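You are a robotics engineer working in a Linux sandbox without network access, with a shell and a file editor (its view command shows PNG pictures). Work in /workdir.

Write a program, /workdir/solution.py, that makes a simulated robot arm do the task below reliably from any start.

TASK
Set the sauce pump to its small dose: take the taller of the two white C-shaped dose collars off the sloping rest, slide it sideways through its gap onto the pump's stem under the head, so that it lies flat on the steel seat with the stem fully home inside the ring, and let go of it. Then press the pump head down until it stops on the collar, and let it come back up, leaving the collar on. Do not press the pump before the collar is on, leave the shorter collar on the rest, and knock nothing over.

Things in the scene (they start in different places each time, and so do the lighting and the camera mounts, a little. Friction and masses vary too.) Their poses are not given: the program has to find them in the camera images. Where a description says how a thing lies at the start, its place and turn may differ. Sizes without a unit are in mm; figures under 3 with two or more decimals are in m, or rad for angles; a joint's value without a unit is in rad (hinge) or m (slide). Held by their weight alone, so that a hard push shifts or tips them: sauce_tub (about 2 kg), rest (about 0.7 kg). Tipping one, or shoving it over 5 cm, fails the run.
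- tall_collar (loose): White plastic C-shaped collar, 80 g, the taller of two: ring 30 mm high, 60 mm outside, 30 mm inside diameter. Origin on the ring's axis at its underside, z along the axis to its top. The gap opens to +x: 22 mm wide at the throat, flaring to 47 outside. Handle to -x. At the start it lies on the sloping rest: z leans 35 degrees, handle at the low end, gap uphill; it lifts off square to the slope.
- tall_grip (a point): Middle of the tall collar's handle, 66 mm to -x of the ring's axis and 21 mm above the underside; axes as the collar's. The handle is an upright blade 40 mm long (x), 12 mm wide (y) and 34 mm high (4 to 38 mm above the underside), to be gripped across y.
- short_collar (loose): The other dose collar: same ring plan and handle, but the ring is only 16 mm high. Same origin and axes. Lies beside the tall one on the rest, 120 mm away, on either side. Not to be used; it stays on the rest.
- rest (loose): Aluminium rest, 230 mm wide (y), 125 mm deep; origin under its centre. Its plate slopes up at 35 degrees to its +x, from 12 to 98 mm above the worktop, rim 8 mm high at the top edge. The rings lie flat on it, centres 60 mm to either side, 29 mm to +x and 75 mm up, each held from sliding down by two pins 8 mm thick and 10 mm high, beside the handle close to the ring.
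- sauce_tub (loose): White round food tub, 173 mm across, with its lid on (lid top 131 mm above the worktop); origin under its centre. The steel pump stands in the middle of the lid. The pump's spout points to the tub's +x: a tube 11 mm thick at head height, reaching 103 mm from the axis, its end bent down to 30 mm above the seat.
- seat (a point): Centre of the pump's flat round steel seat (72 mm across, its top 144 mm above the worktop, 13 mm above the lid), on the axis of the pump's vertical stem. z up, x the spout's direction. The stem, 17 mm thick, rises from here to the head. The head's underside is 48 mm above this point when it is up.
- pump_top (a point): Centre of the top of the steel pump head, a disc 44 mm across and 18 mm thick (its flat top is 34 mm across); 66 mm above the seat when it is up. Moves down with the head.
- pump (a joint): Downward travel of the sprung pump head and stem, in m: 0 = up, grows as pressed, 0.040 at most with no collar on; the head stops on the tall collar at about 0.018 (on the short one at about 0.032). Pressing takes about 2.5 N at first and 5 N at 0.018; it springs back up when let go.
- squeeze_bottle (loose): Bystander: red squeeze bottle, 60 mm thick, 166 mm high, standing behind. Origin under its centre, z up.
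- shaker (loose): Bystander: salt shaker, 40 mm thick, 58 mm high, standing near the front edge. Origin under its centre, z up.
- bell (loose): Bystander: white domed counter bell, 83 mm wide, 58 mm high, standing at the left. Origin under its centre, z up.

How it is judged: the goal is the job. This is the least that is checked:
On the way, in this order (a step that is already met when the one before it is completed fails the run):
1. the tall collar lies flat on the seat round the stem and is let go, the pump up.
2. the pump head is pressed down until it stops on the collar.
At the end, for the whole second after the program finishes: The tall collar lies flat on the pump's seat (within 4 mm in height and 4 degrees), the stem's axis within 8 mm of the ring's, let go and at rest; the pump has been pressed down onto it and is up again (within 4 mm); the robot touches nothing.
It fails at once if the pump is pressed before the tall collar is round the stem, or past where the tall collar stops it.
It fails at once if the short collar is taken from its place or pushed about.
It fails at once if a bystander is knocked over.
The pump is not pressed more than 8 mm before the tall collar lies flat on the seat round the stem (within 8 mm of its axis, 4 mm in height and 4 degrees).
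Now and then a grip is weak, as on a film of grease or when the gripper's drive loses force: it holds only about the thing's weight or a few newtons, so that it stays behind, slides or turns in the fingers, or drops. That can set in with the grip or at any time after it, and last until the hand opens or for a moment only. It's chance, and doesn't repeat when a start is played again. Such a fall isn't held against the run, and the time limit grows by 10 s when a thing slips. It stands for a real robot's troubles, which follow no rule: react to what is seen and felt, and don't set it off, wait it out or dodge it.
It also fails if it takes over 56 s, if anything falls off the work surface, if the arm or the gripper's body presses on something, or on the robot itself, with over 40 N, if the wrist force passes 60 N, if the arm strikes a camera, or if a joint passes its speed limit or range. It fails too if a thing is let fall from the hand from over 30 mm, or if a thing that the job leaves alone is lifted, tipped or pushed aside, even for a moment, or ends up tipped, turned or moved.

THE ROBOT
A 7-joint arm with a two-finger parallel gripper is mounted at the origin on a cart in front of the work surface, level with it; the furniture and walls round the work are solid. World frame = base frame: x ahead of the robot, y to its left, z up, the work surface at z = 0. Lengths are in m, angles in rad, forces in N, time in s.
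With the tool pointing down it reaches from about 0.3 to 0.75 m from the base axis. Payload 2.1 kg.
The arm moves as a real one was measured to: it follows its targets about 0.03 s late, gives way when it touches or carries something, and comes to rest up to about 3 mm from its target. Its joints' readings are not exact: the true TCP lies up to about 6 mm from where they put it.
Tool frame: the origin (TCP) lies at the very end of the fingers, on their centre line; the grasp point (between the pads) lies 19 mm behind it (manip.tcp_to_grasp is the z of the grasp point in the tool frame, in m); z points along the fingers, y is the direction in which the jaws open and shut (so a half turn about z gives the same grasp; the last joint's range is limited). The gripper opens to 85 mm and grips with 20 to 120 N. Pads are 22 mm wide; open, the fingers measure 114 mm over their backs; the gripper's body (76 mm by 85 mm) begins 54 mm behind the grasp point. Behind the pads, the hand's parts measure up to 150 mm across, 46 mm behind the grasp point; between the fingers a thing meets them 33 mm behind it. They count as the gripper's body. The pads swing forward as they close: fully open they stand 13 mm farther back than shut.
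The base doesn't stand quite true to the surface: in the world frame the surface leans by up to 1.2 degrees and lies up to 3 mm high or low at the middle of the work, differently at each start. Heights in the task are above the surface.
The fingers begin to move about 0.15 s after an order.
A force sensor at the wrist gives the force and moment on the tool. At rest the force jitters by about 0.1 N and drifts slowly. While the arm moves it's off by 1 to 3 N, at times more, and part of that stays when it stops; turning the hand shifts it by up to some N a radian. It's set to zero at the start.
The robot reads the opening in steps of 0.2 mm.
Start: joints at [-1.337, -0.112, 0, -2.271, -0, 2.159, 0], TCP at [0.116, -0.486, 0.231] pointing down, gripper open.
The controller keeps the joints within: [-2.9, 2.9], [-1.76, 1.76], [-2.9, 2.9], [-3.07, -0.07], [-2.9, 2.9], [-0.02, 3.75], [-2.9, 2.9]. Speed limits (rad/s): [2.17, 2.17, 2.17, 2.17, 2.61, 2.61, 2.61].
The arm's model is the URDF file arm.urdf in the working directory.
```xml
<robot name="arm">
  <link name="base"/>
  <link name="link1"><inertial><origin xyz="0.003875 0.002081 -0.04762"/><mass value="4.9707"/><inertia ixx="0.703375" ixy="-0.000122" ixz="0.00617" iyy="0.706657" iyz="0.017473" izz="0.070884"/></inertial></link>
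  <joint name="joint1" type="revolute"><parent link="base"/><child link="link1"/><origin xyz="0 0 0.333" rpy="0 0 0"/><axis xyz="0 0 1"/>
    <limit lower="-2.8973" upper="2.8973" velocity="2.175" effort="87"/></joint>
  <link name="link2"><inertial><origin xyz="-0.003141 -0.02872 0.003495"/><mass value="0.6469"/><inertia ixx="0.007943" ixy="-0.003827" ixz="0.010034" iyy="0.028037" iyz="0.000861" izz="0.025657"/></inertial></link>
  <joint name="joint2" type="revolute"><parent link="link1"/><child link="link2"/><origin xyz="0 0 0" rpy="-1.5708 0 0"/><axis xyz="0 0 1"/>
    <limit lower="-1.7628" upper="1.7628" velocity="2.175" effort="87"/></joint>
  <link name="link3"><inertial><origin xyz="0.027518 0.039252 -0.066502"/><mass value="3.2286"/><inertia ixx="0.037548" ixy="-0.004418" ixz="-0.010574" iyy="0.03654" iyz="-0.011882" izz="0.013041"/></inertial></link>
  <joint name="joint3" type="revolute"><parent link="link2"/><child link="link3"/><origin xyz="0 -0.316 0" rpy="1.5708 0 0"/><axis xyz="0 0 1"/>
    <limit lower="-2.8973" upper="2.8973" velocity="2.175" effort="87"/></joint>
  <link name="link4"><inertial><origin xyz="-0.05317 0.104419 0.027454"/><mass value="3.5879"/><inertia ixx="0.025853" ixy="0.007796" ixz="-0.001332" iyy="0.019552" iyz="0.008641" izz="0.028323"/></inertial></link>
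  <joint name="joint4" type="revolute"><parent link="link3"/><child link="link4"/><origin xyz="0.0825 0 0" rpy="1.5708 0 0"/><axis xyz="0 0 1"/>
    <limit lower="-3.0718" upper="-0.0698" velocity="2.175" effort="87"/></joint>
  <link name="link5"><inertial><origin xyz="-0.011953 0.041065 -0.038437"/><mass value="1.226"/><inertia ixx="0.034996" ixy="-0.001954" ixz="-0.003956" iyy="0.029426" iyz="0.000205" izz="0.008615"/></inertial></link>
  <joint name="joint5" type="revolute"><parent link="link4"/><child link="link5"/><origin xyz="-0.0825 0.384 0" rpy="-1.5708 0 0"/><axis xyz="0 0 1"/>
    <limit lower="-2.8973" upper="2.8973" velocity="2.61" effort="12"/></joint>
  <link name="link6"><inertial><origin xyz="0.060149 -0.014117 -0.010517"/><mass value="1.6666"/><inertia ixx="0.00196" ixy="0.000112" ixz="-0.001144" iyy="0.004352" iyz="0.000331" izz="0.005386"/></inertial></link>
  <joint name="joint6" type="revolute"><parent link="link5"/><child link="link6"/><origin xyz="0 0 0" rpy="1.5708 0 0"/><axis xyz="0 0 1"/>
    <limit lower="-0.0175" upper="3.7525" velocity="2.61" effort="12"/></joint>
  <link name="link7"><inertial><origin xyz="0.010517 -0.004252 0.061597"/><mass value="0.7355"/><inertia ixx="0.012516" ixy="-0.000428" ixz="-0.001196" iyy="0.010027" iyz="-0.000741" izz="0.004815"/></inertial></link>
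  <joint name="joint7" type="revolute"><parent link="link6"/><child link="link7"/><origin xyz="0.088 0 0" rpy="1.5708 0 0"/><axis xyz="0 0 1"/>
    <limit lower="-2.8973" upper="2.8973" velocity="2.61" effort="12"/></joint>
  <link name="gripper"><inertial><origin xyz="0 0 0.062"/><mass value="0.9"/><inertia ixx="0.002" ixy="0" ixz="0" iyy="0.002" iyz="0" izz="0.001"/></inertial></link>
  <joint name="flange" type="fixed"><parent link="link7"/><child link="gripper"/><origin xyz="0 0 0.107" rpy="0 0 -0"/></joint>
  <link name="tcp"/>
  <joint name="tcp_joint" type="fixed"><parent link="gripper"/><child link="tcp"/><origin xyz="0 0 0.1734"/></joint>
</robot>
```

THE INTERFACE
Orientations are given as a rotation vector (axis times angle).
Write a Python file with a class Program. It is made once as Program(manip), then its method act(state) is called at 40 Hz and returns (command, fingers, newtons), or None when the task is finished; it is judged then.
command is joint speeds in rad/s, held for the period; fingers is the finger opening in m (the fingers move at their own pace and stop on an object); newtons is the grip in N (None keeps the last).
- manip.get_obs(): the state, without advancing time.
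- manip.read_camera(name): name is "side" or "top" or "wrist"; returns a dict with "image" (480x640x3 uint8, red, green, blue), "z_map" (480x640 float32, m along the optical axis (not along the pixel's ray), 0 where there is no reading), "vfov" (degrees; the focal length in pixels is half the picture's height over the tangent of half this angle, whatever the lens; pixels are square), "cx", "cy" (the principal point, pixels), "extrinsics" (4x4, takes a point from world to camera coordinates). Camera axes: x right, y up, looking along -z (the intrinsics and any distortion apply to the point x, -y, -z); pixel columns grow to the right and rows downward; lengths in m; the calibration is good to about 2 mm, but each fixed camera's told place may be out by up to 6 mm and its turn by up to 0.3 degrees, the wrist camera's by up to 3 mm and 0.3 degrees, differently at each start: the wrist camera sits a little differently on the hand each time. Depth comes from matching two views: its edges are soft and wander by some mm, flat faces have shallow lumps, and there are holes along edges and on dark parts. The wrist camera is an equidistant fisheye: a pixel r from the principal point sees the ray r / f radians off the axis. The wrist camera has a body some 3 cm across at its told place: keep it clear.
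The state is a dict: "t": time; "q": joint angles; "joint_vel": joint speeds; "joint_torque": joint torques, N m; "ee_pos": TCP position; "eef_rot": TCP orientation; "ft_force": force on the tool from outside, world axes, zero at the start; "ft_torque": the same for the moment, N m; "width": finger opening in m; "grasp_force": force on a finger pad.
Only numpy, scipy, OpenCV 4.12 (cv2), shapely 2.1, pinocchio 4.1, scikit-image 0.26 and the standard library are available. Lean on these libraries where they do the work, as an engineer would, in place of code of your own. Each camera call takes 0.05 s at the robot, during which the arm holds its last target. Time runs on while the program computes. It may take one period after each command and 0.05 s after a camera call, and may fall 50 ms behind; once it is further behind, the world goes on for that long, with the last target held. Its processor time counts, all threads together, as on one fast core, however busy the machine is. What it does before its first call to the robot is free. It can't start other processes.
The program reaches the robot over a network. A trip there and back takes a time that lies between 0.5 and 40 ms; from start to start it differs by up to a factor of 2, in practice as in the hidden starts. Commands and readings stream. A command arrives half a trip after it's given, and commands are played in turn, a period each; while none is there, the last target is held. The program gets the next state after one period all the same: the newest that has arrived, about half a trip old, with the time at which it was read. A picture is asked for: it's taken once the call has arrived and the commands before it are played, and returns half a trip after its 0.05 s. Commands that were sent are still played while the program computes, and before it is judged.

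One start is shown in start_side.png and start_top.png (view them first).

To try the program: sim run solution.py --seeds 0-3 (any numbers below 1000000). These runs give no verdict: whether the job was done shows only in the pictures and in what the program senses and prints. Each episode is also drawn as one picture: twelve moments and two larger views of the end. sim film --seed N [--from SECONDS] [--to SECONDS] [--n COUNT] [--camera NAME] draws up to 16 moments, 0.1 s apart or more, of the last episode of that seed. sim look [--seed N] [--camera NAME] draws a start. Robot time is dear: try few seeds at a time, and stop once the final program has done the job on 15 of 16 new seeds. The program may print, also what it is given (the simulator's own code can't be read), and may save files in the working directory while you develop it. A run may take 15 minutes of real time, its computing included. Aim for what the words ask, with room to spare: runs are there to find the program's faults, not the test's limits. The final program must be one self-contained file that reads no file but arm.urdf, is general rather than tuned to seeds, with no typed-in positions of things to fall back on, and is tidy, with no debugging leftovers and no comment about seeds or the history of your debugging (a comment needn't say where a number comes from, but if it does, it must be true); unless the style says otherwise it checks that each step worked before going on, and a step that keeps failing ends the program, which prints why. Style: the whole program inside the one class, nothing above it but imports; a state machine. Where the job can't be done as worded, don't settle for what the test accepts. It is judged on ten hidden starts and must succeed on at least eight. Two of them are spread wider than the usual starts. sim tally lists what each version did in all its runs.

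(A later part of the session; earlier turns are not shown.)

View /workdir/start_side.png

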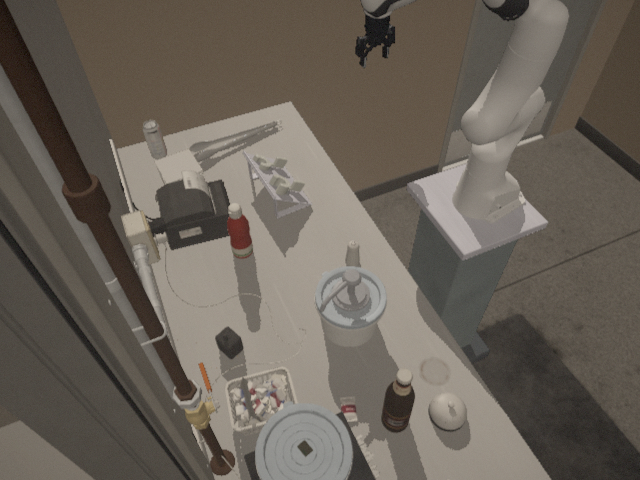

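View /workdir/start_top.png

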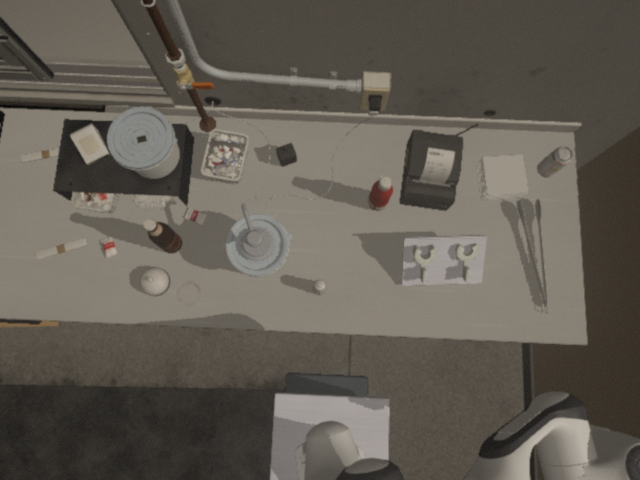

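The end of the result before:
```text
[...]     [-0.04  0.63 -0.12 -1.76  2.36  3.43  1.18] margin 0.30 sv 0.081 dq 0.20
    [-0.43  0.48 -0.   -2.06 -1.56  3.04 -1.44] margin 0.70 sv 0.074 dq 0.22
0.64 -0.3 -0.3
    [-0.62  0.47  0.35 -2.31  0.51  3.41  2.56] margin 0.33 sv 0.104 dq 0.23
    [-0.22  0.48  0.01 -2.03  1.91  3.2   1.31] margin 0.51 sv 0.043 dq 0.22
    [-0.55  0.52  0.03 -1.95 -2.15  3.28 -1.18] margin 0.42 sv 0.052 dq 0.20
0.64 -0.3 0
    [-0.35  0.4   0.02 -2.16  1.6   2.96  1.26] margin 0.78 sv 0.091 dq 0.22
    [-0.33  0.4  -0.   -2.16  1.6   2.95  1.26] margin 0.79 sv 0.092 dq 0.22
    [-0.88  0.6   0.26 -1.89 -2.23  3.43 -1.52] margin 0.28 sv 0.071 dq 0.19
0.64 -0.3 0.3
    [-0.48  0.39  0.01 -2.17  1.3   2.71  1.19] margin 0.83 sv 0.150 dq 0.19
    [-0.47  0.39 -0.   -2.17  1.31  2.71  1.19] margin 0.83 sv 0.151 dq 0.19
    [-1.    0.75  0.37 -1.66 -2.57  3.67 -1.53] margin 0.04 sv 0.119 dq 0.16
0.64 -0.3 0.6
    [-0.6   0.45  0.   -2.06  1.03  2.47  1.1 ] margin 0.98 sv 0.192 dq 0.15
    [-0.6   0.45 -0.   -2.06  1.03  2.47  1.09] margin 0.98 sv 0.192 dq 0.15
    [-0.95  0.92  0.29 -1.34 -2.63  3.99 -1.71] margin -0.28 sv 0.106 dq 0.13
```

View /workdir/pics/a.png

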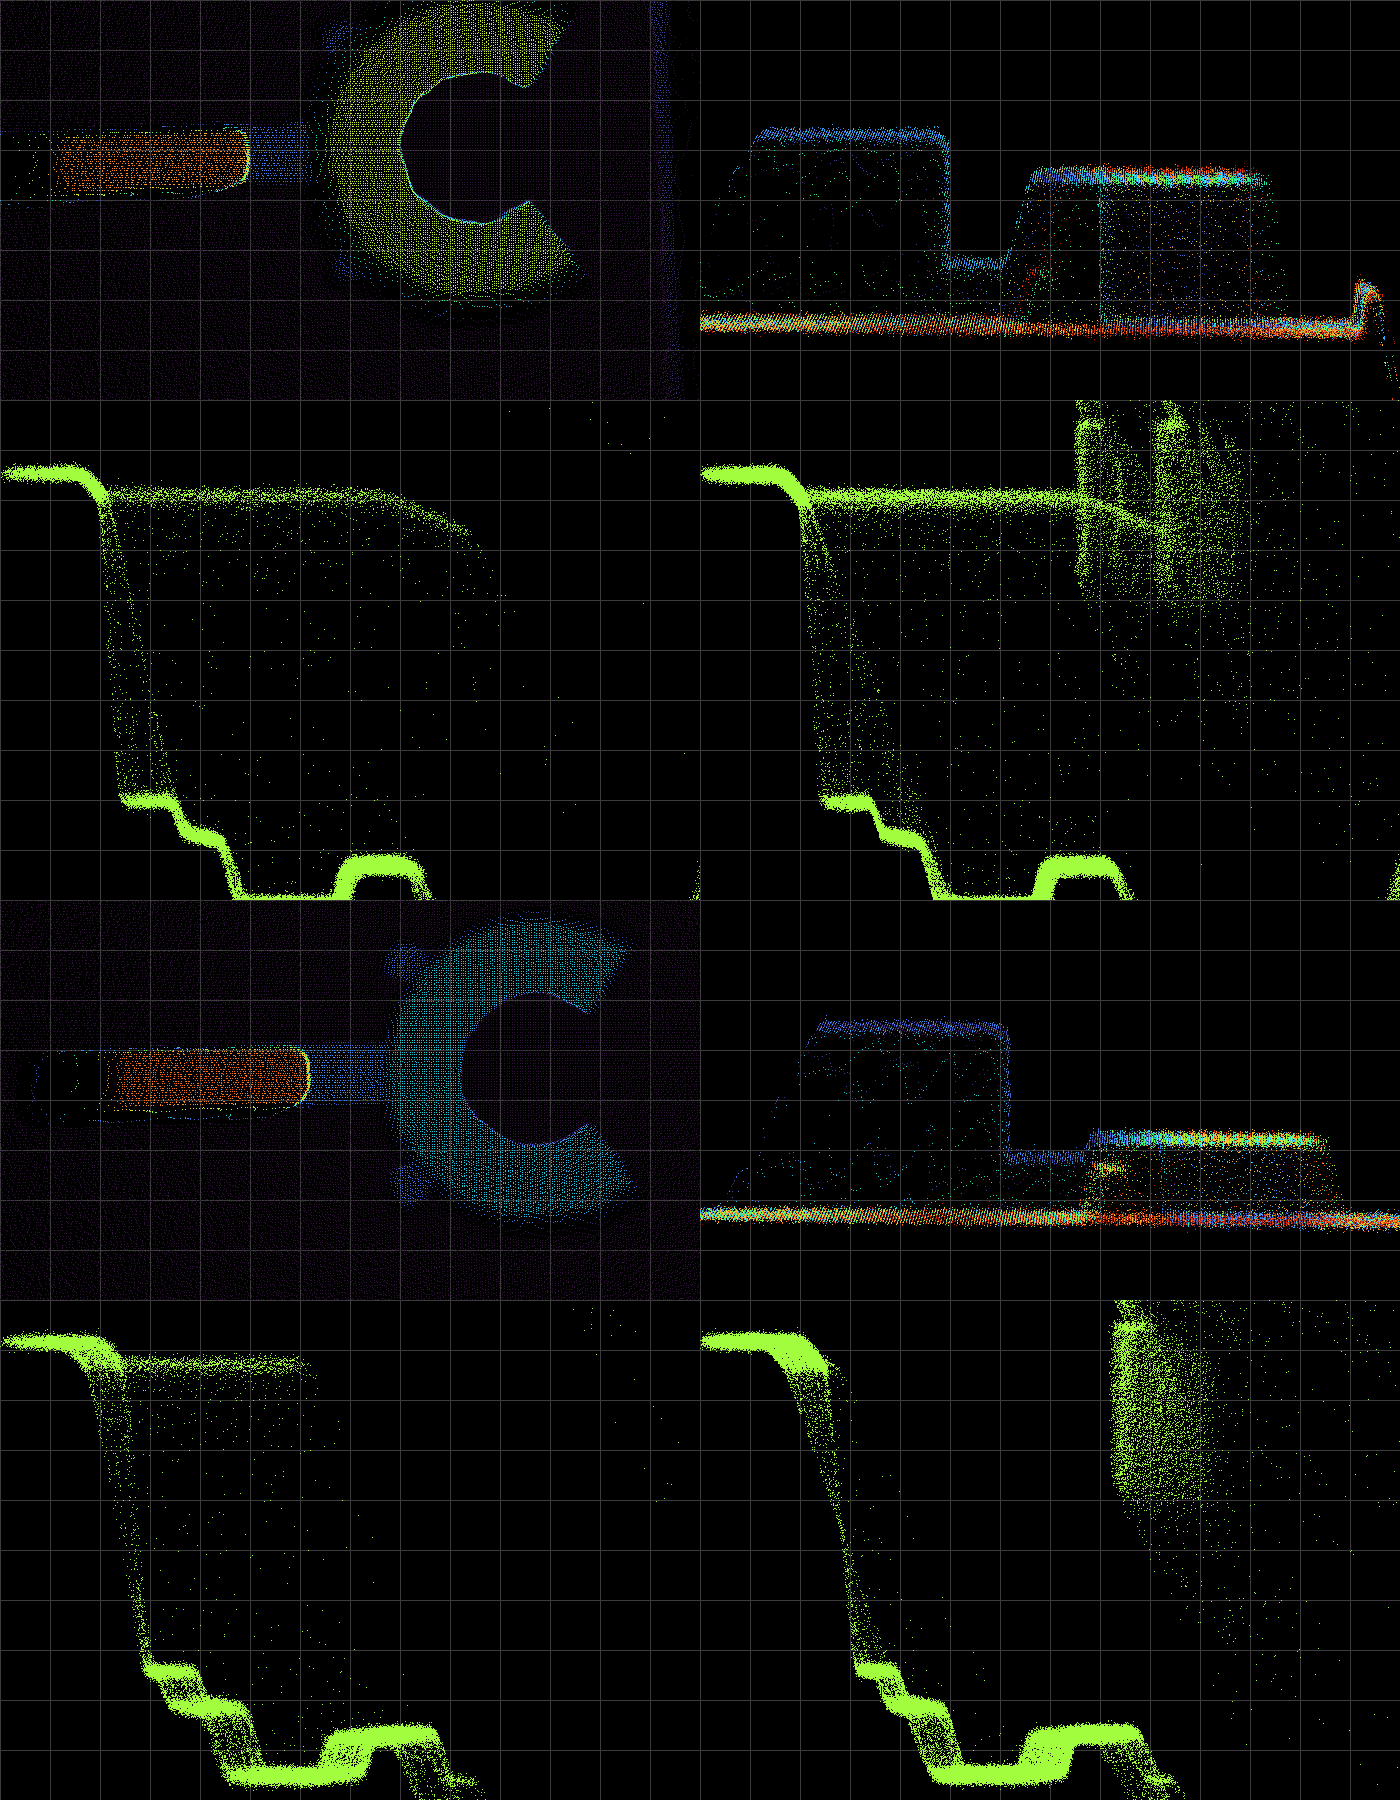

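```bash
cd /workdir; cat > solution.py <<'E'
import cv2
import numpy as np
import pinocchio as pin
from scipy import ndimage
from scipy.interpolate import CubicSpline
from scipy.optimize import least_squares
from scipy.spatial.transform import Rotation


class Program:
    """Puts the tall dose collar on the sauce pump and presses the pump once.

    A state machine: each state_* method is a generator that yields one joint speed
    command per period and returns the name of the next state (None ends the program).

    The collar is held with the wrist camera on the ring's side of the hand, so that
    ring and pump are measured in one picture. Poses are 4x4 matrices in the world
    frame unless said otherwise; units are m, rad, N and s.
    """

    DT = 0.025
    SPEED_LIMIT = np.array([2.17] * 4 + [2.61] * 3)
    TRIES = 5                       # times a state may be entered

    SLOPE = np.radians(35)
    RING_HEIGHT = 0.030
    SEAT_HEIGHT = 0.144
    HEAD_TOP = 0.066                # above the seat
    STROKE = 0.018                  # of the head, down to the tall collar

    GRIP = (-0.068, 0.0, 0.027)     # grasp point in the collar's frame
    LEAN = np.radians(10)           # of the hand towards the ring; spares the elbow at the rest
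    GRIP_FORCE = 80
    OPEN, AJAR, SHUT = 0.085, 0.045, 0.0

    MOUTH = 0.030                   # ring axis to stem when the stem is just outside the gap
    SKIM = 0.006                    # collar above the seat while it slides on

    CELL = 0.004                    # height map of the worktop
    MAP_ORIGIN = np.array([0.2, -0.7])
    MAP_SHAPE = (176, 351)

    # ------------------------------------------------------------------ state machine

    def __init__(self, manip):
        self.manip = manip
        self.model = pin.buildModelFromUrdf("arm.urdf")
        self.data = self.model.createData()
        self.tcp = self.model.getFrameId("tcp")
        self.low = self.model.lowerPositionLimit
        self.high = self.model.upperPositionLimit
        self.skin, self.normals = self.sample_collar()
        self.rays = {}
        self.camera_shift = 0.0     # the wrist camera's error across the jaws
        self.fingers, self.newtons = self.OPEN, self.GRIP_FORCE
        self.held = None            # the collar's pose in the tool frame while it is carried
        self.target = None          # the joint target that the commands add up to
        self.visits = {}
        self.state, self.step = "survey", None

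    def act(self, state):
        self.obs = state
        if self.target is None:
            self.target = np.array(state["q"], float)
        while self.state:
            if self.step is None:
                self.visits[self.state] = self.visits.get(self.state, 0) + 1
                if self.visits[self.state] > self.TRIES:
                    self.give_up(f"step '{self.state}' keeps failing")
                    break
                self.step = getattr(self, "state_" + self.state)()
            try:
                return next(self.step), self.fingers, self.newtons
            except StopIteration as end:
                self.state, self.step = end.value, None
            except RuntimeError as trouble:
                self.give_up(f"{trouble} in step '{self.state}'")
        return None

    def give_up(self, why):
        self.report("giving up: " + why)
        self.state = None

    def report(self, text):
        print(f"{self.obs['t']:5.1f} s  {text}")

    # ------------------------------------------------------------------ states

    def state_survey(self):
        """Map the worktop from above and find the tub and the rest roughly."""
        yield from self.wait(self.DT)
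        self.map_worktop(self.look("top")["points"])
        if not self.find_tub_and_rest():
            self.report("tub or rest not seen from above")
            return "survey"
        self.calibrate_wrist_camera(self.look())
        return "view_pump"

    def state_view_pump(self):
        """Measure the pump from close by and choose the side to slide the collar on from."""
        yield from self.travel([self.pump_view()])
        view = yield from self.steady_look()
        if not self.locate_pump(view):
            self.report("pump not recognised")
            return "view_pump"
        self.choose_side()
        return "view_rest"

    def state_view_rest(self):
        """Measure both collars on the rest and tell the tall one from the short one."""
        middle = self.grasp_pose(self.plate)
        yield from self.travel([self.raised(middle, 0.11), middle])
        view = yield from self.steady_look()
        if not self.locate_collars(view):
            self.report("the two collars not told apart")
            return "view_rest"
        return "grasp"

    def state_grasp(self):
        """Look at the collar from just above, come down and shut the fingers on its handle."""
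        grasp = self.grasp_pose(self.collar)
        yield from self.travel([self.raised(grasp, 0.07), grasp])
        view = yield from self.steady_look()
        collar = self.fit_collar(view, [self.collar])
        if collar is None:
            return "search"
        self.collar = collar
        grasp = self.grasp_pose(collar)
        self.fingers, self.newtons = self.AJAR, self.GRIP_FORCE
        free = yield from self.move([self.raised(grasp, 0.035), grasp], 0.12, limit=12)
        if free:
            yield from self.settle(grasp)
            yield from self.set_fingers(self.SHUT)
        if not free or not self.holding():
            self.report("missed the handle")
            yield from self.let_go()
            return "search"
        self.held = np.linalg.inv(self.tool()) @ collar
        return "lift"

    def state_lift(self):
        """Lift the collar square off what it lies on, then straight up."""
        clear = self.fk(self.target)
        clear[:3, 3] += 0.022 * self.collar[:3, 2]
        yield from self.move([clear, self.raised(clear, 0.05)], 0.12, limit=20)
        view = yield from self.steady_look()
        return self.check_hold(view) or "carry"

    def state_carry(self):
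        """Bring the collar level beside the tub, its gap towards the stem."""
        yield from self.travel([self.collar_at(0.085, 0.030), self.collar_at(0, 0)])
        view = yield from self.steady_look()
        return self.check_hold(view) or "align"

    def state_align(self):
        """Line the gap up with the stem, measuring both in the same picture."""
        free = yield from self.move([self.collar_at(0.060, 0.014),
                                     self.collar_at(self.MOUTH, self.SKIM + 0.002)], 0.12, limit=8)
        for _ in range(4):
            view = yield from self.steady_look()
            trouble = self.check_hold(view)
            if trouble:
                return trouble
            if not free or not self.locate_pump(view):
                break
            offset, tilt = self.misfit(self.tool() @ self.held)
            self.report(f"at the gap: offset {np.round(offset * 1e3, 1)} mm, tilt {np.degrees(tilt):.1f} deg")
            if abs(offset[1]) < 0.0012 and abs(offset[2] - self.SKIM) < 0.003 and tilt < 0.035:
                return "insert"
            free = yield from self.move([self.corrected(self.collar_at(self.MOUTH, self.SKIM))], 0.05, limit=8)
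        self.report("could not line the gap up with the stem")
        return "back_off"

    def state_insert(self):
        """Slide the collar round the stem and lower it onto the seat."""
        free = yield from self.move([self.corrected(self.collar_at(-0.001, self.SKIM))], 0.04, limit=6)
        if not free:
            self.report("the collar caught on the way in")
            return "back_off"
        yield from self.settle(self.collar_at(-0.001, self.SKIM - 0.002))
        yield from self.move([self.corrected(self.collar_at(-0.001, -0.0005))], 0.012, limit=3)
        yield from self.let_go()
        return "inspect"

    def state_back_off(self):
        """Draw the collar back from the pump for another try."""
        here = self.fk(self.target)
        back = self.shifted(here, (-0.085 - self.misfit(here @ self.held)[0][0]) * self.site()[:3, 0])
        yield from self.move([back], 0.08, limit=20)
        yield from self.move([self.raised(back, 0.025)], 0.1, limit=20)
        view = yield from self.steady_look()
        return self.check_hold(view) or "align"

    def state_inspect(self):
        """Make sure that the collar lies flat on the seat, round the stem."""
        yield from self.travel([self.pump_view()])
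        view = yield from self.steady_look()
        if not self.locate_pump(view):
            self.report("pump not recognised")
            return "inspect"
        collar = self.fit_collar(view, [self.collar], hidden=0.7)
        if collar is None:
            return "search"
        self.collar = collar
        offset, tilt = self.misfit(collar)
        self.report(f"on the seat: offset {np.round(offset * 1e3, 1)} mm, tilt {np.degrees(tilt):.1f} deg")
        if np.hypot(*offset[:2]) > 0.006 or abs(offset[2]) > 0.003 or tilt > np.radians(3.5):
            return "grasp"
        if "press" not in self.visits or not self.pressed:
            return "press"
        self.report("done")
        return None

    def state_press(self):
        """Push the head down with the shut fingertips until it stops, and let it rise."""
        def tips(height):
            return self.site() @ self.pose((0, 0, self.HEAD_TOP + height), np.pi, 0, np.pi)

        self.fingers, self.newtons = self.SHUT, 40
        yield from self.move([tips(0.025)], 0.2, limit=15)
        yield from self.set_fingers(self.SHUT)
        yield from self.move([tips(0.007)], 0.08, limit=15)
        yield from self.settle(tips(0.007))
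        stopped = yield from self.push(-self.table[:3, 2], 0.007 + self.STROKE + 0.009, 0.015, 13)
        yield from self.wait(0.3)
        travel = -(np.linalg.inv(tips(0)) @ self.tool())[2, 3] * -1
        self.pressed = stopped and abs(travel - self.STROKE) < 0.006
        self.report(f"pressed {travel * 1e3:.1f} mm, {'to a stop' if stopped else 'no stop felt'}")
        yield from self.move([tips(0.006)], 0.05)
        yield from self.move([tips(0.030)], 0.15)
        self.fingers = self.OPEN
        return "inspect"

    def state_set_down(self):
        yield from self.wait(0.5)
        self.look()
        raise RuntimeError("not written")

    def state_search(self):
        yield from self.wait(0.5)
        self.look()
        raise RuntimeError("not written")

    # ------------------------------------------------------------------ task geometry

    def grasp_pose(self, collar, lean=LEAN):
        """The tool pose that holds the handle, the wrist camera over the ring."""
        return (collar @ self.pose(self.GRIP, 0, lean) @ self.pose((0, 0, 0), np.pi, 0, np.pi)
                @ self.pose((0, 0, -self.manip.tcp_to_grasp)))

    def site(self):
        """The seat's frame, turned so that the collar slides on along +x."""
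        return self.table @ self.pose(self.seat, self.heading)

    def collar_at(self, back, up):
        """The tool pose that puts the held collar this far short of and above its place."""
        return self.site() @ self.pose((-back, 0, up)) @ np.linalg.inv(self.held)

    def pump_view(self):
        return self.grasp_pose(self.site() @ self.pose((-0.035, 0, 0.095)), 0)

    def misfit(self, collar):
        """A collar's offset from the seat's centre, and its tilt."""
        local = np.linalg.inv(self.site()) @ collar
        return local[:3, 3], np.arccos(min(local[2, 2], 1))

    def choose_side(self):
        """Slide on along a heading that suits the last joint and keeps the hand off the spout."""
        headings = np.arctan2(self.seat[1], self.seat[0]) + np.radians([35, 25, 15, 5, -35, -60])
        to_spout = np.cos(headings - self.spout)
        self.heading = headings[np.argmax(np.minimum(to_spout, np.cos(np.radians(100))))]

    def holding(self):
        return 0.008 < self.obs["width"] < 0.017

    def check_hold(self, view):
        """Measure the collar in the hand; name the state that deals with a slip, if any."""
        tool = self.tool()
        collar = None
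        if self.holding():
            collar = self.fit_collar(view, [tool @ self.held], hidden=0.6)
            if collar is None:
                grips = [self.grasp_pose(np.eye(4), lean) for lean in np.radians(np.arange(0, -121, -15))]
                collar = self.fit_collar(view, [tool @ np.linalg.inv(grip) for grip in grips], hidden=0.8)
        if collar is None:
            self.report("the collar has left the hand")
            return "search"
        self.held = np.linalg.inv(tool) @ collar
        grip = np.linalg.inv(self.held)
        lean = np.arctan2(-grip[0, 2], -grip[2, 2])
        self.report(f"held: lean {np.degrees(lean):.1f} tip {np.round(grip[:3, 3] * 1e3, 1)}")
        if not np.radians(-20) < lean < self.LEAN + np.radians(6):
            self.report("the collar has turned in the fingers")
            return "set_down"
        return None

    # ------------------------------------------------------------------ seeing

    def look(self, name="wrist"):
        """A depth picture with its points in the world frame, the blurred edges left out."""
        shot = self.manip.read_camera(name)
        depth = shot["z_map"]
        focal = depth.shape[0] / 2 / np.tan(np.radians(shot["vfov"]) / 2)
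        if name not in self.rays:
            row, column = np.indices(depth.shape)
            x, y = (column - shot["cx"]) / focal, (shot["cy"] - row) / focal
            angle = np.hypot(x, y) + 1e-9
            stretch = np.tan(angle) / angle if name == "wrist" else 1
            self.rays[name] = np.dstack([x * stretch, y * stretch, -np.ones_like(x)])
        camera = np.linalg.inv(shot["extrinsics"])
        keep = depth > 0
        if name == "wrist":
            camera[:3, 3] -= self.camera_shift * self.tool()[:3, 1]
            filled = np.where(keep, depth, cv2.medianBlur(depth, 3))
            keep &= cv2.morphologyEx(filled, cv2.MORPH_GRADIENT, np.ones((3, 3))) < 0.05 * depth
            keep[1::2] = keep[:, 1::2] = False
        points = self.apply(camera, self.rays[name][keep] * depth[keep, None])
        return dict(shot, focal=focal, camera=camera, points=points)

    def steady_look(self):
        yield from self.wait(0.2)
        return self.look()

    def calibrate_wrist_camera(self, view):
        """The open pads lie evenly about the tool's axis, which shows the camera's sideways error."""
        x, y, z = self.into(self.tool(), view["points"]).T
        pads = y[(abs(x) < 0.008) & (abs(z + 0.03) < 0.01) & (abs(abs(y) - self.OPEN / 2) < 0.007)]
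        if min((pads > 0).sum(), (pads < 0).sum()) > 10:
            self.camera_shift += (np.median(pads[pads > 0]) + np.median(pads[pads < 0])) / 2

    def map_worktop(self, points):
        """Fit the worktop's plane and map the heights above it."""
        far = self.MAP_ORIGIN + self.CELL * np.array(self.MAP_SHAPE)
        points = points[np.all((points > [*self.MAP_ORIGIN, -0.04]) & (points < [*far, 0.5]), axis=1)]
        terms = np.c_[points[:, :2], np.ones(len(points))]
        plane = np.zeros(3)
        for band in (0.025, 0.012, 0.006, 0.004):
            near = abs(points[:, 2] - terms @ plane) < band
            plane = np.linalg.lstsq(terms[near], points[near, 2], rcond=None)[0]
        self.table = self.pose((0, 0, plane[2]), 0, -plane[0], plane[1])
        points = self.into(self.table, points)
        heights = np.full(self.MAP_SHAPE, -1, np.float32)
        np.maximum.at(heights, self.cells(points), points[:, 2])
        self.heights = np.where(heights > -1, heights, cv2.dilate(heights, np.ones((3, 3)))).clip(0)
        self.skyline = cv2.dilate(self.heights, cv2.getStructuringElement(cv2.MORPH_ELLIPSE, (9, 9)))

    def cells(self, points):
        index = np.round((points[:, :2] - self.MAP_ORIGIN) / self.CELL).astype(int)
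        return tuple(index.clip(0, np.array(self.MAP_SHAPE) - 1).T)

    def find_tub_and_rest(self):
        """Match height templates of the tub and of the rest against the map."""
        half = 36
        x, y = np.mgrid[-half:half + 1, -half:half + 1] * self.CELL
        heights = np.pad(self.heights, 8)

        def match(template, mask):
            errors = cv2.matchTemplate(heights, template.astype(np.float32), cv2.TM_SQDIFF,
                                       mask=mask.astype(np.float32)) / mask.sum()
            best = np.unravel_index(errors.argmin(), errors.shape)
            return np.sqrt(errors[best]), self.MAP_ORIGIN + (np.array(best) + half - 8) * self.CELL

        def match_rest(yaw):
            u, v = x * np.cos(yaw) + y * np.sin(yaw), abs(y * np.cos(yaw) - x * np.sin(yaw))
            plate = (abs(u) < 0.058) & (v < 0.11)
            beside = (abs(u) < 0.058) & (abs(v - 0.125) < 0.005)
            return *match(plate * (0.058 + np.tan(self.SLOPE) * u), plate | beside), yaw

        r = np.hypot(x, y)
        tub = np.select([r < 0.02, r < 0.036, r < 0.087], [self.SEAT_HEIGHT + self.HEAD_TOP, self.SEAT_HEIGHT, 0.131])
        tub_error, tub_at = match(tub, (r < 0.016) | (abs(r - 0.055) < 0.025) | (abs(r - 0.1) < 0.004))
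        yaw = 0.0
        for turns in (np.arange(-90, 91, 15), np.arange(-8, 9, 4)):
            rest_error, rest_at, yaw = min((match_rest(yaw + turn) for turn in np.radians(turns)), key=lambda m: m[0])
        self.seat = np.array([*tub_at, self.SEAT_HEIGHT])
        self.heading = np.arctan2(tub_at[1], tub_at[0]) + np.radians(35)
        self.spout = None
        self.plate = self.table @ self.pose((*rest_at, 0), yaw) @ self.pose((0.029, 0, 0.075), 0, -self.SLOPE)
        return tub_error < 0.035 and rest_error < 0.025

    def locate_pump(self, view):
        """Fit the raised head (and, the first time, find the spout) in a wrist picture."""
        points = self.into(self.table, view["points"]) - self.seat
        radius = np.hypot(*points[:, :2].T)
        first = self.spout is None
        reach = 0.045 if first else 0.032
        head = points[(radius < reach) & (abs(points[:, 2] - self.HEAD_TOP) < (0.02 if first else 0.009))]
        if len(head) < 100:
            return False
        top = head[head[:, 2] > np.percentile(head[:, 2], 80) - 0.002]
        start = np.array([*np.median(top[:, :2], axis=0), np.median(top[:, 2]) - self.HEAD_TOP])
        head = self.thin(head[head[:, 2] > start[2] + self.HEAD_TOP - 0.0035], 1000)
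        fit = least_squares(lambda shift: self.head_distance(head - shift), start,
                            loss="cauchy", f_scale=0.0007, x_scale=0.001)
        if np.mean(abs(fit.fun) < 0.0015) < 0.75 or (not first and abs(fit.x[2]) > 0.004):
            return False
        if first:
            points -= fit.x
            radius = np.hypot(*points[:, :2].T)
            spout = points[(abs(radius - 0.05) < 0.02) & (abs(points[:, 2] - 0.06) < 0.006)]
            if len(spout) < 20:
                return False
            self.spout = np.arctan2(np.median(spout[:, 1]), np.median(spout[:, 0]))
        self.seat = self.seat + fit.x
        return True

    def locate_collars(self, view):
        """Fit the rest's plate, then pick the collar whose ring stands higher above it."""
        for band in (0.02, 0.008, 0.003):
            points = self.into(self.plate, view["points"])
            x, y, z = points.T
            bare = (abs(x + 0.03) < 0.05) & (abs(y) < 0.1) & (abs(abs(y) - 0.06) > 0.035) & (abs(z) < band)
            if bare.sum() < 100:
                return False
            a, b, c = np.linalg.lstsq(np.c_[x, y, np.ones_like(x)][bare], z[bare], rcond=None)[0]
            self.plate = self.plate @ self.pose((0, 0, c), 0, -a, b)
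        points = self.into(self.plate, view["points"])
        rings = []
        for side in (-0.06, 0.06):
            ring = points[(np.hypot(points[:, 0], points[:, 1] - side) < 0.036) & (abs(points[:, 2] - 0.024) < 0.012)]
            if len(ring) < 100:
                return False
            rings.append((np.median(ring[:, 2]), side, ring[:, :2].mean(axis=0)))
        (low, short_side, _), (high, _, centroid) = sorted(rings, key=lambda ring: ring[0])
        if abs(high - self.RING_HEIGHT) > 0.004 or high - low < 0.008:
            return False
        collar = self.fit_collar(view, [self.plate @ self.pose((centroid[0] + 0.007, centroid[1], 0))])
        if collar is None:
            return False
        self.collar = collar
        self.plate = collar @ self.pose((0, short_side, 0))
        self.short = collar @ self.pose((0, 2 * short_side, 0))
        return True

    def fit_collar(self, view, guesses, hidden=0.5):
        """The tall collar's pose, refined from the best guess; None if the picture disagrees."""
        fits = [self.refine(view["points"], guess) for guess in guesses]
        scores = [self.agreement(view, collar) for collar in fits]
        best = np.argmax([seen - 2 * missing for seen, missing in scores])
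        seen, missing = scores[best]
        self.report(f"fit {seen:.2f} {missing:.2f}")
        return fits[best] if seen > 1 - hidden and missing < 0.06 else None

    def refine(self, points, collar):
        """Move a collar pose so that the points near it lie on its surface."""
        points = points[np.linalg.norm(self.into(collar, points) - (-0.03, 0, 0.02), axis=1) < 0.08]
        for gate, count in ((0.010, 300), (0.004, 300), (0.002, 1000)):
            local = self.into(collar, points)
            local = self.thin(local[(self.collar_distance(local) < gate) & (local[:, 2] > 0.006)], count)
            if len(local) < 30:
                break

            def misses(step):
                moved = (local - step[:3]) @ pin.exp3(step[3:])
                return np.r_[self.collar_distance(moved), step * np.repeat([0.1, 0.005], 3)]

            step = least_squares(misses, np.zeros(6), loss="cauchy", f_scale=gate / 3, max_nfev=10,
                                 x_scale=np.repeat([0.003, 0.06], 3), ftol=1e-3).x
            collar = collar @ pin.SE3(pin.exp3(step[3:]), step[:3]).homogeneous
        return collar

    def agreement(self, view, collar):
        """The shares of the collar's near side that the picture shows, and that it sees through."""
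        to_camera = np.linalg.inv(view["camera"]) @ collar
        points = self.apply(to_camera, self.skin)
        facing = -np.sum(self.normals @ to_camera[:3, :3].T * points, axis=1) / np.linalg.norm(points, axis=1)
        x, y, z = points[facing > 0.4].T
        off_axis = np.hypot(x, y) + 1e-9
        scale = view["focal"] * np.arctan2(off_axis, -z) / off_axis
        depth = ndimage.map_coordinates(view["z_map"], [view["cy"] - y * scale, view["cx"] + x * scale], order=0)
        return np.mean(abs(depth + z) < 0.003), np.mean(depth + z > 0.006)

    # ------------------------------------------------------------------ shapes (signed distances)

    @staticmethod
    def solid(*slabs):
        """The distance to the intersection of slabs that stand square to each other."""
        slabs = np.array(slabs)
        return np.linalg.norm(slabs.clip(0), axis=0) + slabs.max(axis=0).clip(None, 0)

    def collar_distance(self, points):
        x, y, z = points[:, 0], abs(points[:, 1]), points[:, 2]
        flare = 0.830 * (x - 0.0102) - 0.558 * (y - 0.011)
        plan = np.maximum(abs(np.hypot(x, y) - 0.0225) - 0.0075, flare)
        ring = self.solid(plan, abs(z - self.RING_HEIGHT / 2) - self.RING_HEIGHT / 2)
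        neck = self.solid(abs(x + 0.038) - 0.010, y - 0.006, abs(z - 0.008) - 0.004)
        handle = self.solid(abs(x + 0.066) - 0.018, y - 0.004, abs(z - 0.021) - 0.015) - 0.002
        return np.minimum(ring, np.minimum(neck, handle))

    def head_distance(self, points):
        """To the pump's head with its rounded edge; points are relative to the seat."""
        return self.solid(np.hypot(*points[:, :2].T) - 0.016, abs(points[:, 2] - 0.057) - 0.003) - 0.006

    def sample_collar(self):
        """Points spread over the collar's surface, and their normals."""
        points = np.random.default_rng(0).uniform((-0.09, -0.034, -0.004), (0.024, 0.034, 0.042), (80000, 3))
        points = points[abs(self.collar_distance(points)) < 0.0003]
        normals = np.array([self.collar_distance(points + nudge) - self.collar_distance(points - nudge)
                            for nudge in 1e-4 * np.eye(3)]).T / 2e-4
        return points, normals

    # ------------------------------------------------------------------ planning

    def fk(self, q):
        pin.framesForwardKinematics(self.model, self.data, q)
        return self.data.oMf[self.tcp].homogeneous

    def tool(self):
        return self.fk(self.obs["q"])

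    def intrusion(self, q, zone=0.35):
        """How far each joint has gone into the zone next to its limits, signed the way out."""
        return (self.low + zone - q).clip(0) - (q - self.high + zone).clip(0)

    def ik(self, pose, q, relax=0, elbow=0.0):
        """Joints for a tool pose near q, or None; the first `relax` steps also shun the limits."""
        for count in range(relax + 15):
            now = self.fk(q)
            error = np.r_[pose[:3, 3] - now[:3, 3], pin.log3(pose[:3, :3] @ now[:3, :3].T)]
            if count >= relax and abs(error).max() < 2e-5:
                return q if not self.intrusion(q, 0.03).any() else None
            jacobian = pin.computeFrameJacobian(self.model, self.data, q, self.tcp, pin.LOCAL_WORLD_ALIGNED)
            inverse = jacobian.T @ np.linalg.inv(jacobian @ jacobian.T + 1e-5 * np.eye(6))
            step = inverse @ error
            if count < relax:
                wish = self.intrusion(q)
                wish[2] -= elbow * q[2]
                step += wish - inverse @ jacobian @ wish
            q = q + step * min(1, 0.3 / (abs(step).max() + 1e-12))
        return None

    def line(self, q, poses):
        """Joint waypoints from q along straight lines through the poses, or None."""
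        path = [q]
        for goal in poses:
            start = self.fk(path[-1])
            turn = pin.log3(start[:3, :3].T @ goal[:3, :3])
            shift = goal[:3, 3] - start[:3, 3]
            count = 1 + int(max(np.linalg.norm(shift) / 0.01, np.linalg.norm(turn) / 0.06))
            for share in np.arange(1, count + 1) / count:
                between = pin.SE3(start[:3, :3] @ pin.exp3(share * turn), start[:3, 3] + share * shift).homogeneous
                q = self.ik(between, path[-1], relax=int(self.intrusion(path[-1], 0.2).any()))
                if q is None:
                    return None
                path.append(q)
        return np.array(path)

    def posture(self, poses):
        """Joints at the first pose from which the others can be reached well, or None."""
        bearing = np.arctan2(poses[-1][1, 3], poses[-1][0, 3])
        wrists = ((0, 2.3, 2.3), (0, 2.3, 0), (0, 2.3, -2.3), (1.6, 2.8, 1.0), (2.5, 3.0, 1.0), (-1.8, 2.8, -0.8))
        starts = [self.target] + [np.array([bearing, 0, 0, -2.4, *wrist]) for wrist in wrists]
        best, lowest = None, np.inf
        for start in starts:
            q = self.ik(poses[-1], start, relax=30, elbow=0.05)
            path = None if q is None else self.line(q, poses[-2::-1])
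            if path is not None:
                cost = 10 * abs(self.intrusion(path)).max() + abs(path[-1] - self.target).max() + abs(q[2])
                if cost < lowest:
                    best, lowest = path[-1], cost
        return best

    def clearance(self, q):
        """The least height of the hand, the wrist and the held collar above what was mapped."""
        tool = self.fk(q)
        hand = [(x, y * side, z) for side in (-1, 0, 1) for x, y, z in
                ((0, 0.03, 0), (0, 0.055, -0.02), (0, 0.075, -0.06), (0.04, 0.04, -0.07), (-0.04, 0.04, -0.07),
                 (-0.08, 0.025, -0.125), (0.05, 0.05, -0.18), (-0.05, 0.05, -0.18))]
        wrist = self.data.oMi[6].translation + 0.07 * np.array([(0, 0, -1), (1, 0, -.5), (-1, 0, -.5), (0, 1, -.5), (0, -1, -.5)])
        points = [self.apply(tool, np.array(hand)), wrist]
        if self.held is not None:
            points.append(self.apply(tool @ self.held, self.skin[::25]))
        points = self.into(self.table, np.vstack(points))
        return (points[:, 2] - self.skyline[self.cells(points)]).min()

    def arc(self, goal):
        """A joint space path to the goal, arched as high as it takes to clear the things below."""
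        shares = np.linspace(0, 1, 25)
        wanted = min(0.035, self.clearance(self.target), self.clearance(goal)) - 0.005
        best, widest = None, -np.inf
        for height in np.arange(0, 0.2, 0.02):
            knots = np.linspace(self.target, goal, 5)
            for k, rise in ((1, 0.85), (2, 1.0), (3, 0.85)):
                q = self.ik(self.raised(self.fk(knots[k]), rise * height), knots[k])
                knots[k] = knots[k] if q is None else q
            path = CubicSpline(np.linspace(0, 1, 5), knots)(shares)
            room = min(self.clearance(q) for q in path)
            if room > widest and not self.intrusion(path, 0.02).any():
                best, widest = path, room
            if widest >= wanted:
                break
        if widest < min(wanted, 0.01) - 0.01:
            raise RuntimeError("no clear path")
        return best

    # ------------------------------------------------------------------ moving

    def command(self, q):
        speeds = (q - self.target) / self.DT
        speeds /= max(1, abs(speeds / self.SPEED_LIMIT).max() / 0.85)
        self.target = self.target + speeds * self.DT
        return speeds

    def wait(self, seconds):
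        for _ in range(round(seconds / self.DT)):
            yield np.zeros(7)

    def follow(self, path, speed, limit):
        """Run smoothly through joint waypoints; False if the force changed by more than the limit."""
        places = np.array([self.fk(q)[:3, 3] for q in path])
        times = np.maximum(np.linalg.norm(np.diff(places, axis=0), axis=1) / speed,
                           abs(np.diff(path, axis=0) / (0.75 * self.SPEED_LIMIT)).max(axis=1))
        times = np.r_[0, np.cumsum(times + 1e-5)]
        spline = CubicSpline(times / times[-1], path)
        swing = abs(path - path[0]).max()
        count = int(max(np.pi / 2 * times[-1], 0.2, np.sqrt(swing)) / self.DT)
        baseline = self.obs["ft_force"]
        for phase in np.arange(1, count + 1) * np.pi / count:
            if np.linalg.norm(self.obs["ft_force"] - baseline) > limit:
                return False
            yield self.command(spline((1 - np.cos(phase)) / 2))
        return True

    def move(self, poses, speed, limit=np.inf):
        """Move the tool in straight lines through the poses; False if it met something."""
        path = self.line(self.target, poses)
        if path is None:
            raise RuntimeError("a pose is out of reach")
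        return (yield from self.follow(path, speed, limit))

    def travel(self, poses):
        """Go through free space to the first pose, in a posture that also suits the others."""
        path = self.line(self.target, poses[:1]) if self.is_near(poses[0]) else None
        if path is None or self.line(path[-1], poses[1:]) is None:
            goal = self.posture(poses)
            if goal is None:
                raise RuntimeError("a pose is out of reach")
            path = self.arc(goal)
        if not (yield from self.follow(path, 0.6, 30)):
            raise RuntimeError("the hand met something on its way")

    def is_near(self, pose):
        change = np.linalg.inv(self.fk(self.target)) @ pose
        return np.linalg.norm(change[:3, 3]) < 0.13 and np.linalg.norm(pin.log3(change[:3, :3])) < 0.35

    def push(self, direction, distance, speed, force):
        """Creep along a direction; True once it is resisted with this force."""
        start, baseline = self.fk(self.target), self.obs["ft_force"]
        for gone in np.arange(0, distance, speed * self.DT):
            if (baseline - self.obs["ft_force"]) @ direction > force:
                return True
            q = self.ik(self.shifted(start, gone * direction), self.target)
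            if q is None:
                raise RuntimeError("a pose is out of reach")
            yield self.command(q)
        return False

    def corrected(self, pose):
        """The target that brings the tool to a pose, given how far it now rests off its target."""
        return pose @ np.linalg.inv(self.tool()) @ self.fk(self.target)

    def settle(self, pose):
        yield from self.wait(0.15)
        yield from self.move([self.corrected(pose)], 0.03)
        yield from self.wait(0.1)

    def set_fingers(self, width):
        """Order an opening and wait until the fingers have come to rest."""
        self.fingers = width
        yield from self.wait(0.25)
        for _ in range(15):
            before = self.obs["width"]
            yield from self.wait(0.1)
            if abs(self.obs["width"] - before) < 0.0005:
                break

    def let_go(self):
        """Open the fingers and rise clear of the handle."""
        if self.held is not None:
            self.collar, self.held = self.tool() @ self.held, None
        yield from self.set_fingers(self.AJAR)
        here = self.fk(self.target)
        yield from self.move([self.raised(here @ self.pose((0.008, 0, -0.03)), 0.025)], 0.15, limit=25)
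        self.fingers = self.OPEN

    # ------------------------------------------------------------------ poses

    @staticmethod
    def pose(place, yaw=0.0, pitch=0.0, roll=0.0):
        return pin.SE3(pin.rpy.rpyToMatrix(roll, pitch, yaw), np.array(place, float)).homogeneous

    @staticmethod
    def shifted(pose, shift):
        moved = pose.copy()
        moved[:3, 3] += shift
        return moved

    def raised(self, pose, height):
        return self.shifted(pose, (0, 0, height))

    @staticmethod
    def apply(pose, points):
        return points @ pose[:3, :3].T + pose[:3, 3]

    @staticmethod
    def into(pose, points):
        return (points - pose[:3, 3]) @ pose[:3, :3]

    @staticmethod
    def thin(points, count):
        return points[np.linspace(0, len(points) - 1, min(count, len(points))).astype(int)]
E
cat > dev/off.py <<'E'
import sys,os,pickle,time;sys.path.insert(0,'/workdir');os.chdir('/workdir')
import numpy as np
from solution import Program
np.set_printoptions(precision=2,suppress=True,linewidth=170)
class M:
    tcp_to_grasp=-.0187
    def read_camera(s,n):return s.d[n]
def new():
    m=M();return m,Program(m)
E
cat > dev/t1.py <<'E'
from off import *
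for e,cap in((0,0),(1,2)):
    m,p=new();m.d=pickle.load(open(f'data/cap{cap}.pkl','rb'));p.obs=m.d['st'];t=time.time()
    p.map_worktop(p.look('top')['points']);print(p.find_tub_and_rest(),time.time()-t);p.calibrate_wrist_camera(p.look());print(p.camera_shift)
    sh,log,tab=pickle.load(open(f'data/ex{e}.pkl','rb'))
    def L(n):m.d={'wrist':sh[n]};p.obs=sh[n]['st'];return p.look()
    for n in('p2','p1','p3','p4'):
        t=time.time();print(p.locate_pump(L(n)),p.seat*1e3,p.spout,time.time()-t)
    t=time.time();print(p.locate_collars(L('rest')),time.time()-t);c0=p.collar
    for n in('c1','c2','c3'):
        c=p.fit_collar(L(n),[c0]);d=np.linalg.inv(c0)@c
        import pinocchio as pin
        print(d[:3,3]*1e3,np.degrees(pin.log3(d[:3,:3])))
    print(p.fit_collar(L('c1'),[p.short]))
E
cat > dev/t2.py <<'E'
from off import *
import pinocchio as pin
m,p=new();m.d=pickle.load(open(f'data/cap0.pkl','rb'));p.obs=m.d['st'];q0=p.obs['q']
p.map_worktop(p.look('top')['points']);rng=np.random.default_rng(1)
import cv2
bad=0
for i in range(150):
    x,y,yaw=rng.uniform(.39,.65),rng.uniform(-.36,-.1),rng.uniform(-.65,.65);side=rng.choice([-.06,.06])
    p.seat=np.array([rng.uniform(.39,.64),rng.uniform(.08,.33),.144]);p.spout=rng.uniform(-.9,.9)
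    p.plate=p.pose((x,y,0),yaw)@p.pose((.029,0,.075),0,-p.SLOPE);p.table=np.eye(4)
    if np.hypot(x-p.seat[0],y-p.seat[1])<.26:continue
    X,Y=np.indices(p.MAP_SHAPE)*p.CELL+p.MAP_ORIGIN[:,None,None];r=np.hypot(X-p.seat[0],Y-p.seat[1])
    u=(X-x)*np.cos(yaw)+(Y-y)*np.sin(yaw);v=-(X-x)*np.sin(yaw)+(Y-y)*np.cos(yaw)
    p.heights=(np.where(r<.022,.21,np.where(r<.087,.135,0))+((abs(u)<.063)&(abs(v)<.115))*(.065+.7*u)).astype('f4')
    p.skyline=cv2.dilate(p.heights,np.ones((9,9)));p.target=q0;p.held=None
    p.heading=np.arctan2(p.seat[1],p.seat[0])+.61
    Q=[];T=[];tilt=[]
    def run(g):
        t=time.time();n=0
        for v in g:Q.append(p.target);n+=1
        T.append(n*.025);ct.append(time.time()-t)
    ct=[]
    try:
        run(p.travel([p.pump_view()]));p.choose_side()
        g=p.grasp_pose(p.plate);run(p.travel([p.raised(g,.11),g]))
        c=p.plate@p.pose((0,side,0));g=p.grasp_pose(c);run(p.travel([p.raised(g,.07),g]));run(p.move([g],.12));qg=p.target
        p.held=np.linalg.inv(g)@c;cl=p.shifted(g,.022*c[:3,2]);run(p.move([cl,p.raised(cl,.05)],.12));n=len(Q)
        run(p.travel([p.collar_at(.085,.03),p.collar_at(0,0)]));C=np.array([p.fk(q)@p.held for q in Q[n:]])
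        run(p.move([p.collar_at(0,0)],.1))
        run(p.move([p.site()@p.pose((0,0,.09),np.pi,0,np.pi)],.1))
        Q=np.array(Q);mg=np.minimum(Q-p.low,p.high-Q).min()
        if mg<.1 or sum(T)>14.5 or i<12:print(np.array([x,y,yaw]),qg,'m %.2f'%mg,np.array(T),'cpu %.2f'%sum(ct),'z %.2f tilt %.0f'%(C[:,2,3].max(),np.degrees(np.arccos(C[:,2,2].min()))))
    except RuntimeError as e:print('FAIL',e,len(T),x,y,yaw,p.seat)
E
cd dev; python3 t1.py; python3 t2.py
```

```text
True 17.078352451324463
-0.000964099174320724
True [575.57 163.95 139.16] -0.4624887777481362 0.16687345504760742
True [573.56 163.19 139.57] -0.4624887777481362 0.27161097526550293
True [575.54 166.09 138.91] -0.4624887777481362 0.14424943923950195
True [575.48 166.83 138.92] -0.4624887777481362 0.13761043548583984
  2.7 s  fit 0.85 0.09
False 0.30120301246643066
FAIL no clear path 1 0.5230736224220668 -0.11287943895525679 -0.46259250346447617 [0.47 0.19 0.14]
FAIL no clear path 5 0.49639177545598195 -0.2171056412050045 -0.6141731527840112 [0.58 0.21 0.14]
[ 0.59 -0.28 -0.06] [-0.35  0.41  0.07 -2.27  1.06  3.06  1.86] m 0.32 [1.9  1.03 0.38 0.9  0.93 0.95 1.4  1.68] cpu 0.08 z 0.19 tilt 35
[ 0.59 -0.29 -0.02] [-0.48  0.49 -0.07 -2.1   0.98  2.84  1.71] m 0.36 [2.55 1.43 0.43 0.9  0.93 1.45 1.4  1.68] cpu 0.12 z 0.18 tilt 35
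[ 0.53 -0.29 -0.44] [-0.16  0.39 -0.31 -2.31  1.43  3.03  1.76] m 0.05 [1.93 0.93 0.78 0.9  0.93 1.05 1.4  1.68] cpu 0.08 z 0.18 tilt 35
[ 0.59 -0.2   0.54] [-0.35  0.32  0.01 -2.33  1.05  2.76  1.29] m 0.35 [1.98 1.15 0.4  0.9  0.93 0.98 1.4  1.68] cpu 0.08 z 0.18 tilt 35
[ 0.41 -0.19  0.46] [-0.63  0.19 -0.02 -2.52  1.07  2.69  1.05] m 0.32 [2.23 1.12 0.5  0.9  0.93 1.25 1.4  1.68] cpu 0.08 z 0.20 tilt 35
[ 0.52 -0.16 -0.46] [ 0.92  0.51 -0.82 -2.43  1.59  3.05  2.26] m 0.13 [2.27 1.65 0.62 0.9  0.93 1.53 1.4  1.68] cpu 0.10 z 0.17 tilt 35
[ 0.44 -0.15 -0.4 ] [-1.23  0.2   0.57 -2.53 -2.52  3.17 -0.91] m 0.15 [2.43 3.85 0.45 1.75 1.05 2.58 1.4  1.68] cpu 0.09 z 0.22 tilt 49
[ 0.51 -0.29 -0.64] [ 0.26  0.45 -0.68 -2.37  1.62  3.    1.88] m 0.21 [2.23 1.48 0.7  0.9  0.93 1.3  1.4  1.68] cpu 0.14 z 0.17 tilt 35
[ 0.46 -0.3   0.18] [-0.56  0.19  0.03 -2.54  1.31  2.86  1.17] m 0.35 [1.98 1.03 0.45 0.9  0.93 1.03 1.4  1.68] cpu 0.15 z 0.18 tilt 35
[ 0.62 -0.25  0.12] [-0.31  0.42  0.04 -2.23  1.05  2.97  1.74] m 0.35 [2.05 1.35 0.38 0.9  0.93 1.15 1.4  1.68] cpu 0.10 z 0.18 tilt 35
[ 0.41 -0.15 -0.44] [-0.12  0.09 -0.26 -2.61  2.74  3.15  0.47] m 0.06 [1.93 2.45 2.93 1.15 0.93 2.55 1.4  1.68] cpu 0.25 z 0.36 tilt 52
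FAIL no clear path 5 0.4364286883253367 -0.2569733978235835 -0.6424280263596248 [0.5  0.11 0.14]
[ 0.65 -0.16 -0.18] [ 0.18  0.48 -0.21 -2.23  0.87  3.12  2.47] m 0.04 [1.93 0.9  0.33 0.9  0.93 1.03 1.4  1.68] cpu 0.14 z 0.25 tilt 35
FAIL a pose is out of reach 5 0.5474776186504832 -0.15043071604294783 0.16941308207652173 [0.48 0.27 0.14]
FAIL no clear path 5 0.4306501289749325 -0.25972896038903676 -0.6242156108890821 [0.41 0.13 0.14]
FAIL no clear path 5 0.617354712375043 -0.25112421549834957 -0.5433414921796914 [0.55 0.11 0.14]
[ 0.41 -0.19 -0.59] [-2.11 -0.41  1.84 -2.73  2.08  2.9   1.52] m 0.07 [1.9  2.33 0.95 1.03 1.28 1.3  1.4  1.68] cpu 0.15 z 0.19 tilt 35
[ 0.6  -0.14 -0.42] [ 0.68  0.57 -0.83 -2.31  1.56  2.91  2.07] m 0.04 [1.9  1.68 0.55 0.9  0.93 1.88 1.4  1.68] cpu 0.12 z 0.33 tilt 35
[ 0.46 -0.18 -0.37] [-0.11  0.22 -0.26 -2.44 -2.36  3.21 -0.75] m 0.10 [1.95 2.23 0.53 1.05 1.43 2.93 1.4  1.68] cpu 0.27 z 0.18 tilt 42
[ 0.46 -0.11 -0.31] [-1.03  0.22  0.47 -2.5  -2.45  3.17 -0.96] m 0.17 [2.45 3.78 0.48 1.88 1.83 4.   1.4  1.68] cpu 0.14 z 0.17 tilt 35
[ 0.63 -0.12 -0.52] [ 1.03  0.92 -1.14 -2.27  1.64  2.64  2.38] m 0.03 [1.95 1.8  0.48 0.9  0.93 2.05 1.4  1.68] cpu 0.18 z 0.20 tilt 35
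FAIL no clear path 5 0.4990059410387645 -0.29112285312662606 -0.6241835948929642 [0.59 0.09 0.14]
[ 0.51 -0.13 -0.47] [ 0.25  0.3  -0.38 -2.43  2.12  3.2   1.4 ] m 0.07 [1.98 2.18 0.53 1.93 1.5  2.33 1.4  1.68] cpu 0.91 z 0.40 tilt 53
[ 0.54 -0.26 -0.5 ] [ 0.39  0.46 -0.53 -2.33  1.37  3.1   2.23] m 0.04 [2.25 1.33 0.65 0.9  0.93 1.2  1.4  1.68] cpu 0.29 z 0.18 tilt 35
[ 0.49 -0.32 -0.55] [-0.52  0.43  0.26 -2.16  2.13  3.39  1.2 ] m 0.09 [2.12 2.1  0.65 0.9  0.93 2.68 1.4  1.68] cpu 0.09 z 0.41 tilt 56
[ 0.59 -0.18 -0.41] [ 0.74  0.57 -0.73 -2.29  1.36  3.01  2.38] m 0.07 [2.   1.3  0.5  0.9  0.93 1.5  1.4  1.68] cpu 0.10 z 0.24 tilt 35
FAIL no clear path 5 0.5650288169505145 -0.1896895335900994 -0.6428165490076256 [0.52 0.26 0.14]
[ 0.61 -0.25 -0.46] [ 0.45  0.6  -0.61 -2.16  1.16  2.98  2.47] m 0.08 [1.93 1.   0.45 0.9  0.93 1.58 1.4  1.68] cpu 0.13 z 0.30 tilt 35
[ 0.52 -0.26 -0.48] [-0.87  0.46  0.43 -2.09  2.4   3.39  0.65] m 0.10 [2.27 2.12 0.38 0.9  0.93 2.78 1.4  1.68] cpu 0.12 z 0.38 tilt 57
Traceback (most recent call last):
  File "/workdir/dev/t1.py", line 9, in <module>
    t=time.time();print(p.locate_collars(L('rest')),time.time()-t);c0=p.collar
                                                                      ^^^^^^^^
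AttributeError: 'Program' object has no attribute 'collar'. Did you mean: 'collar_at'?
```

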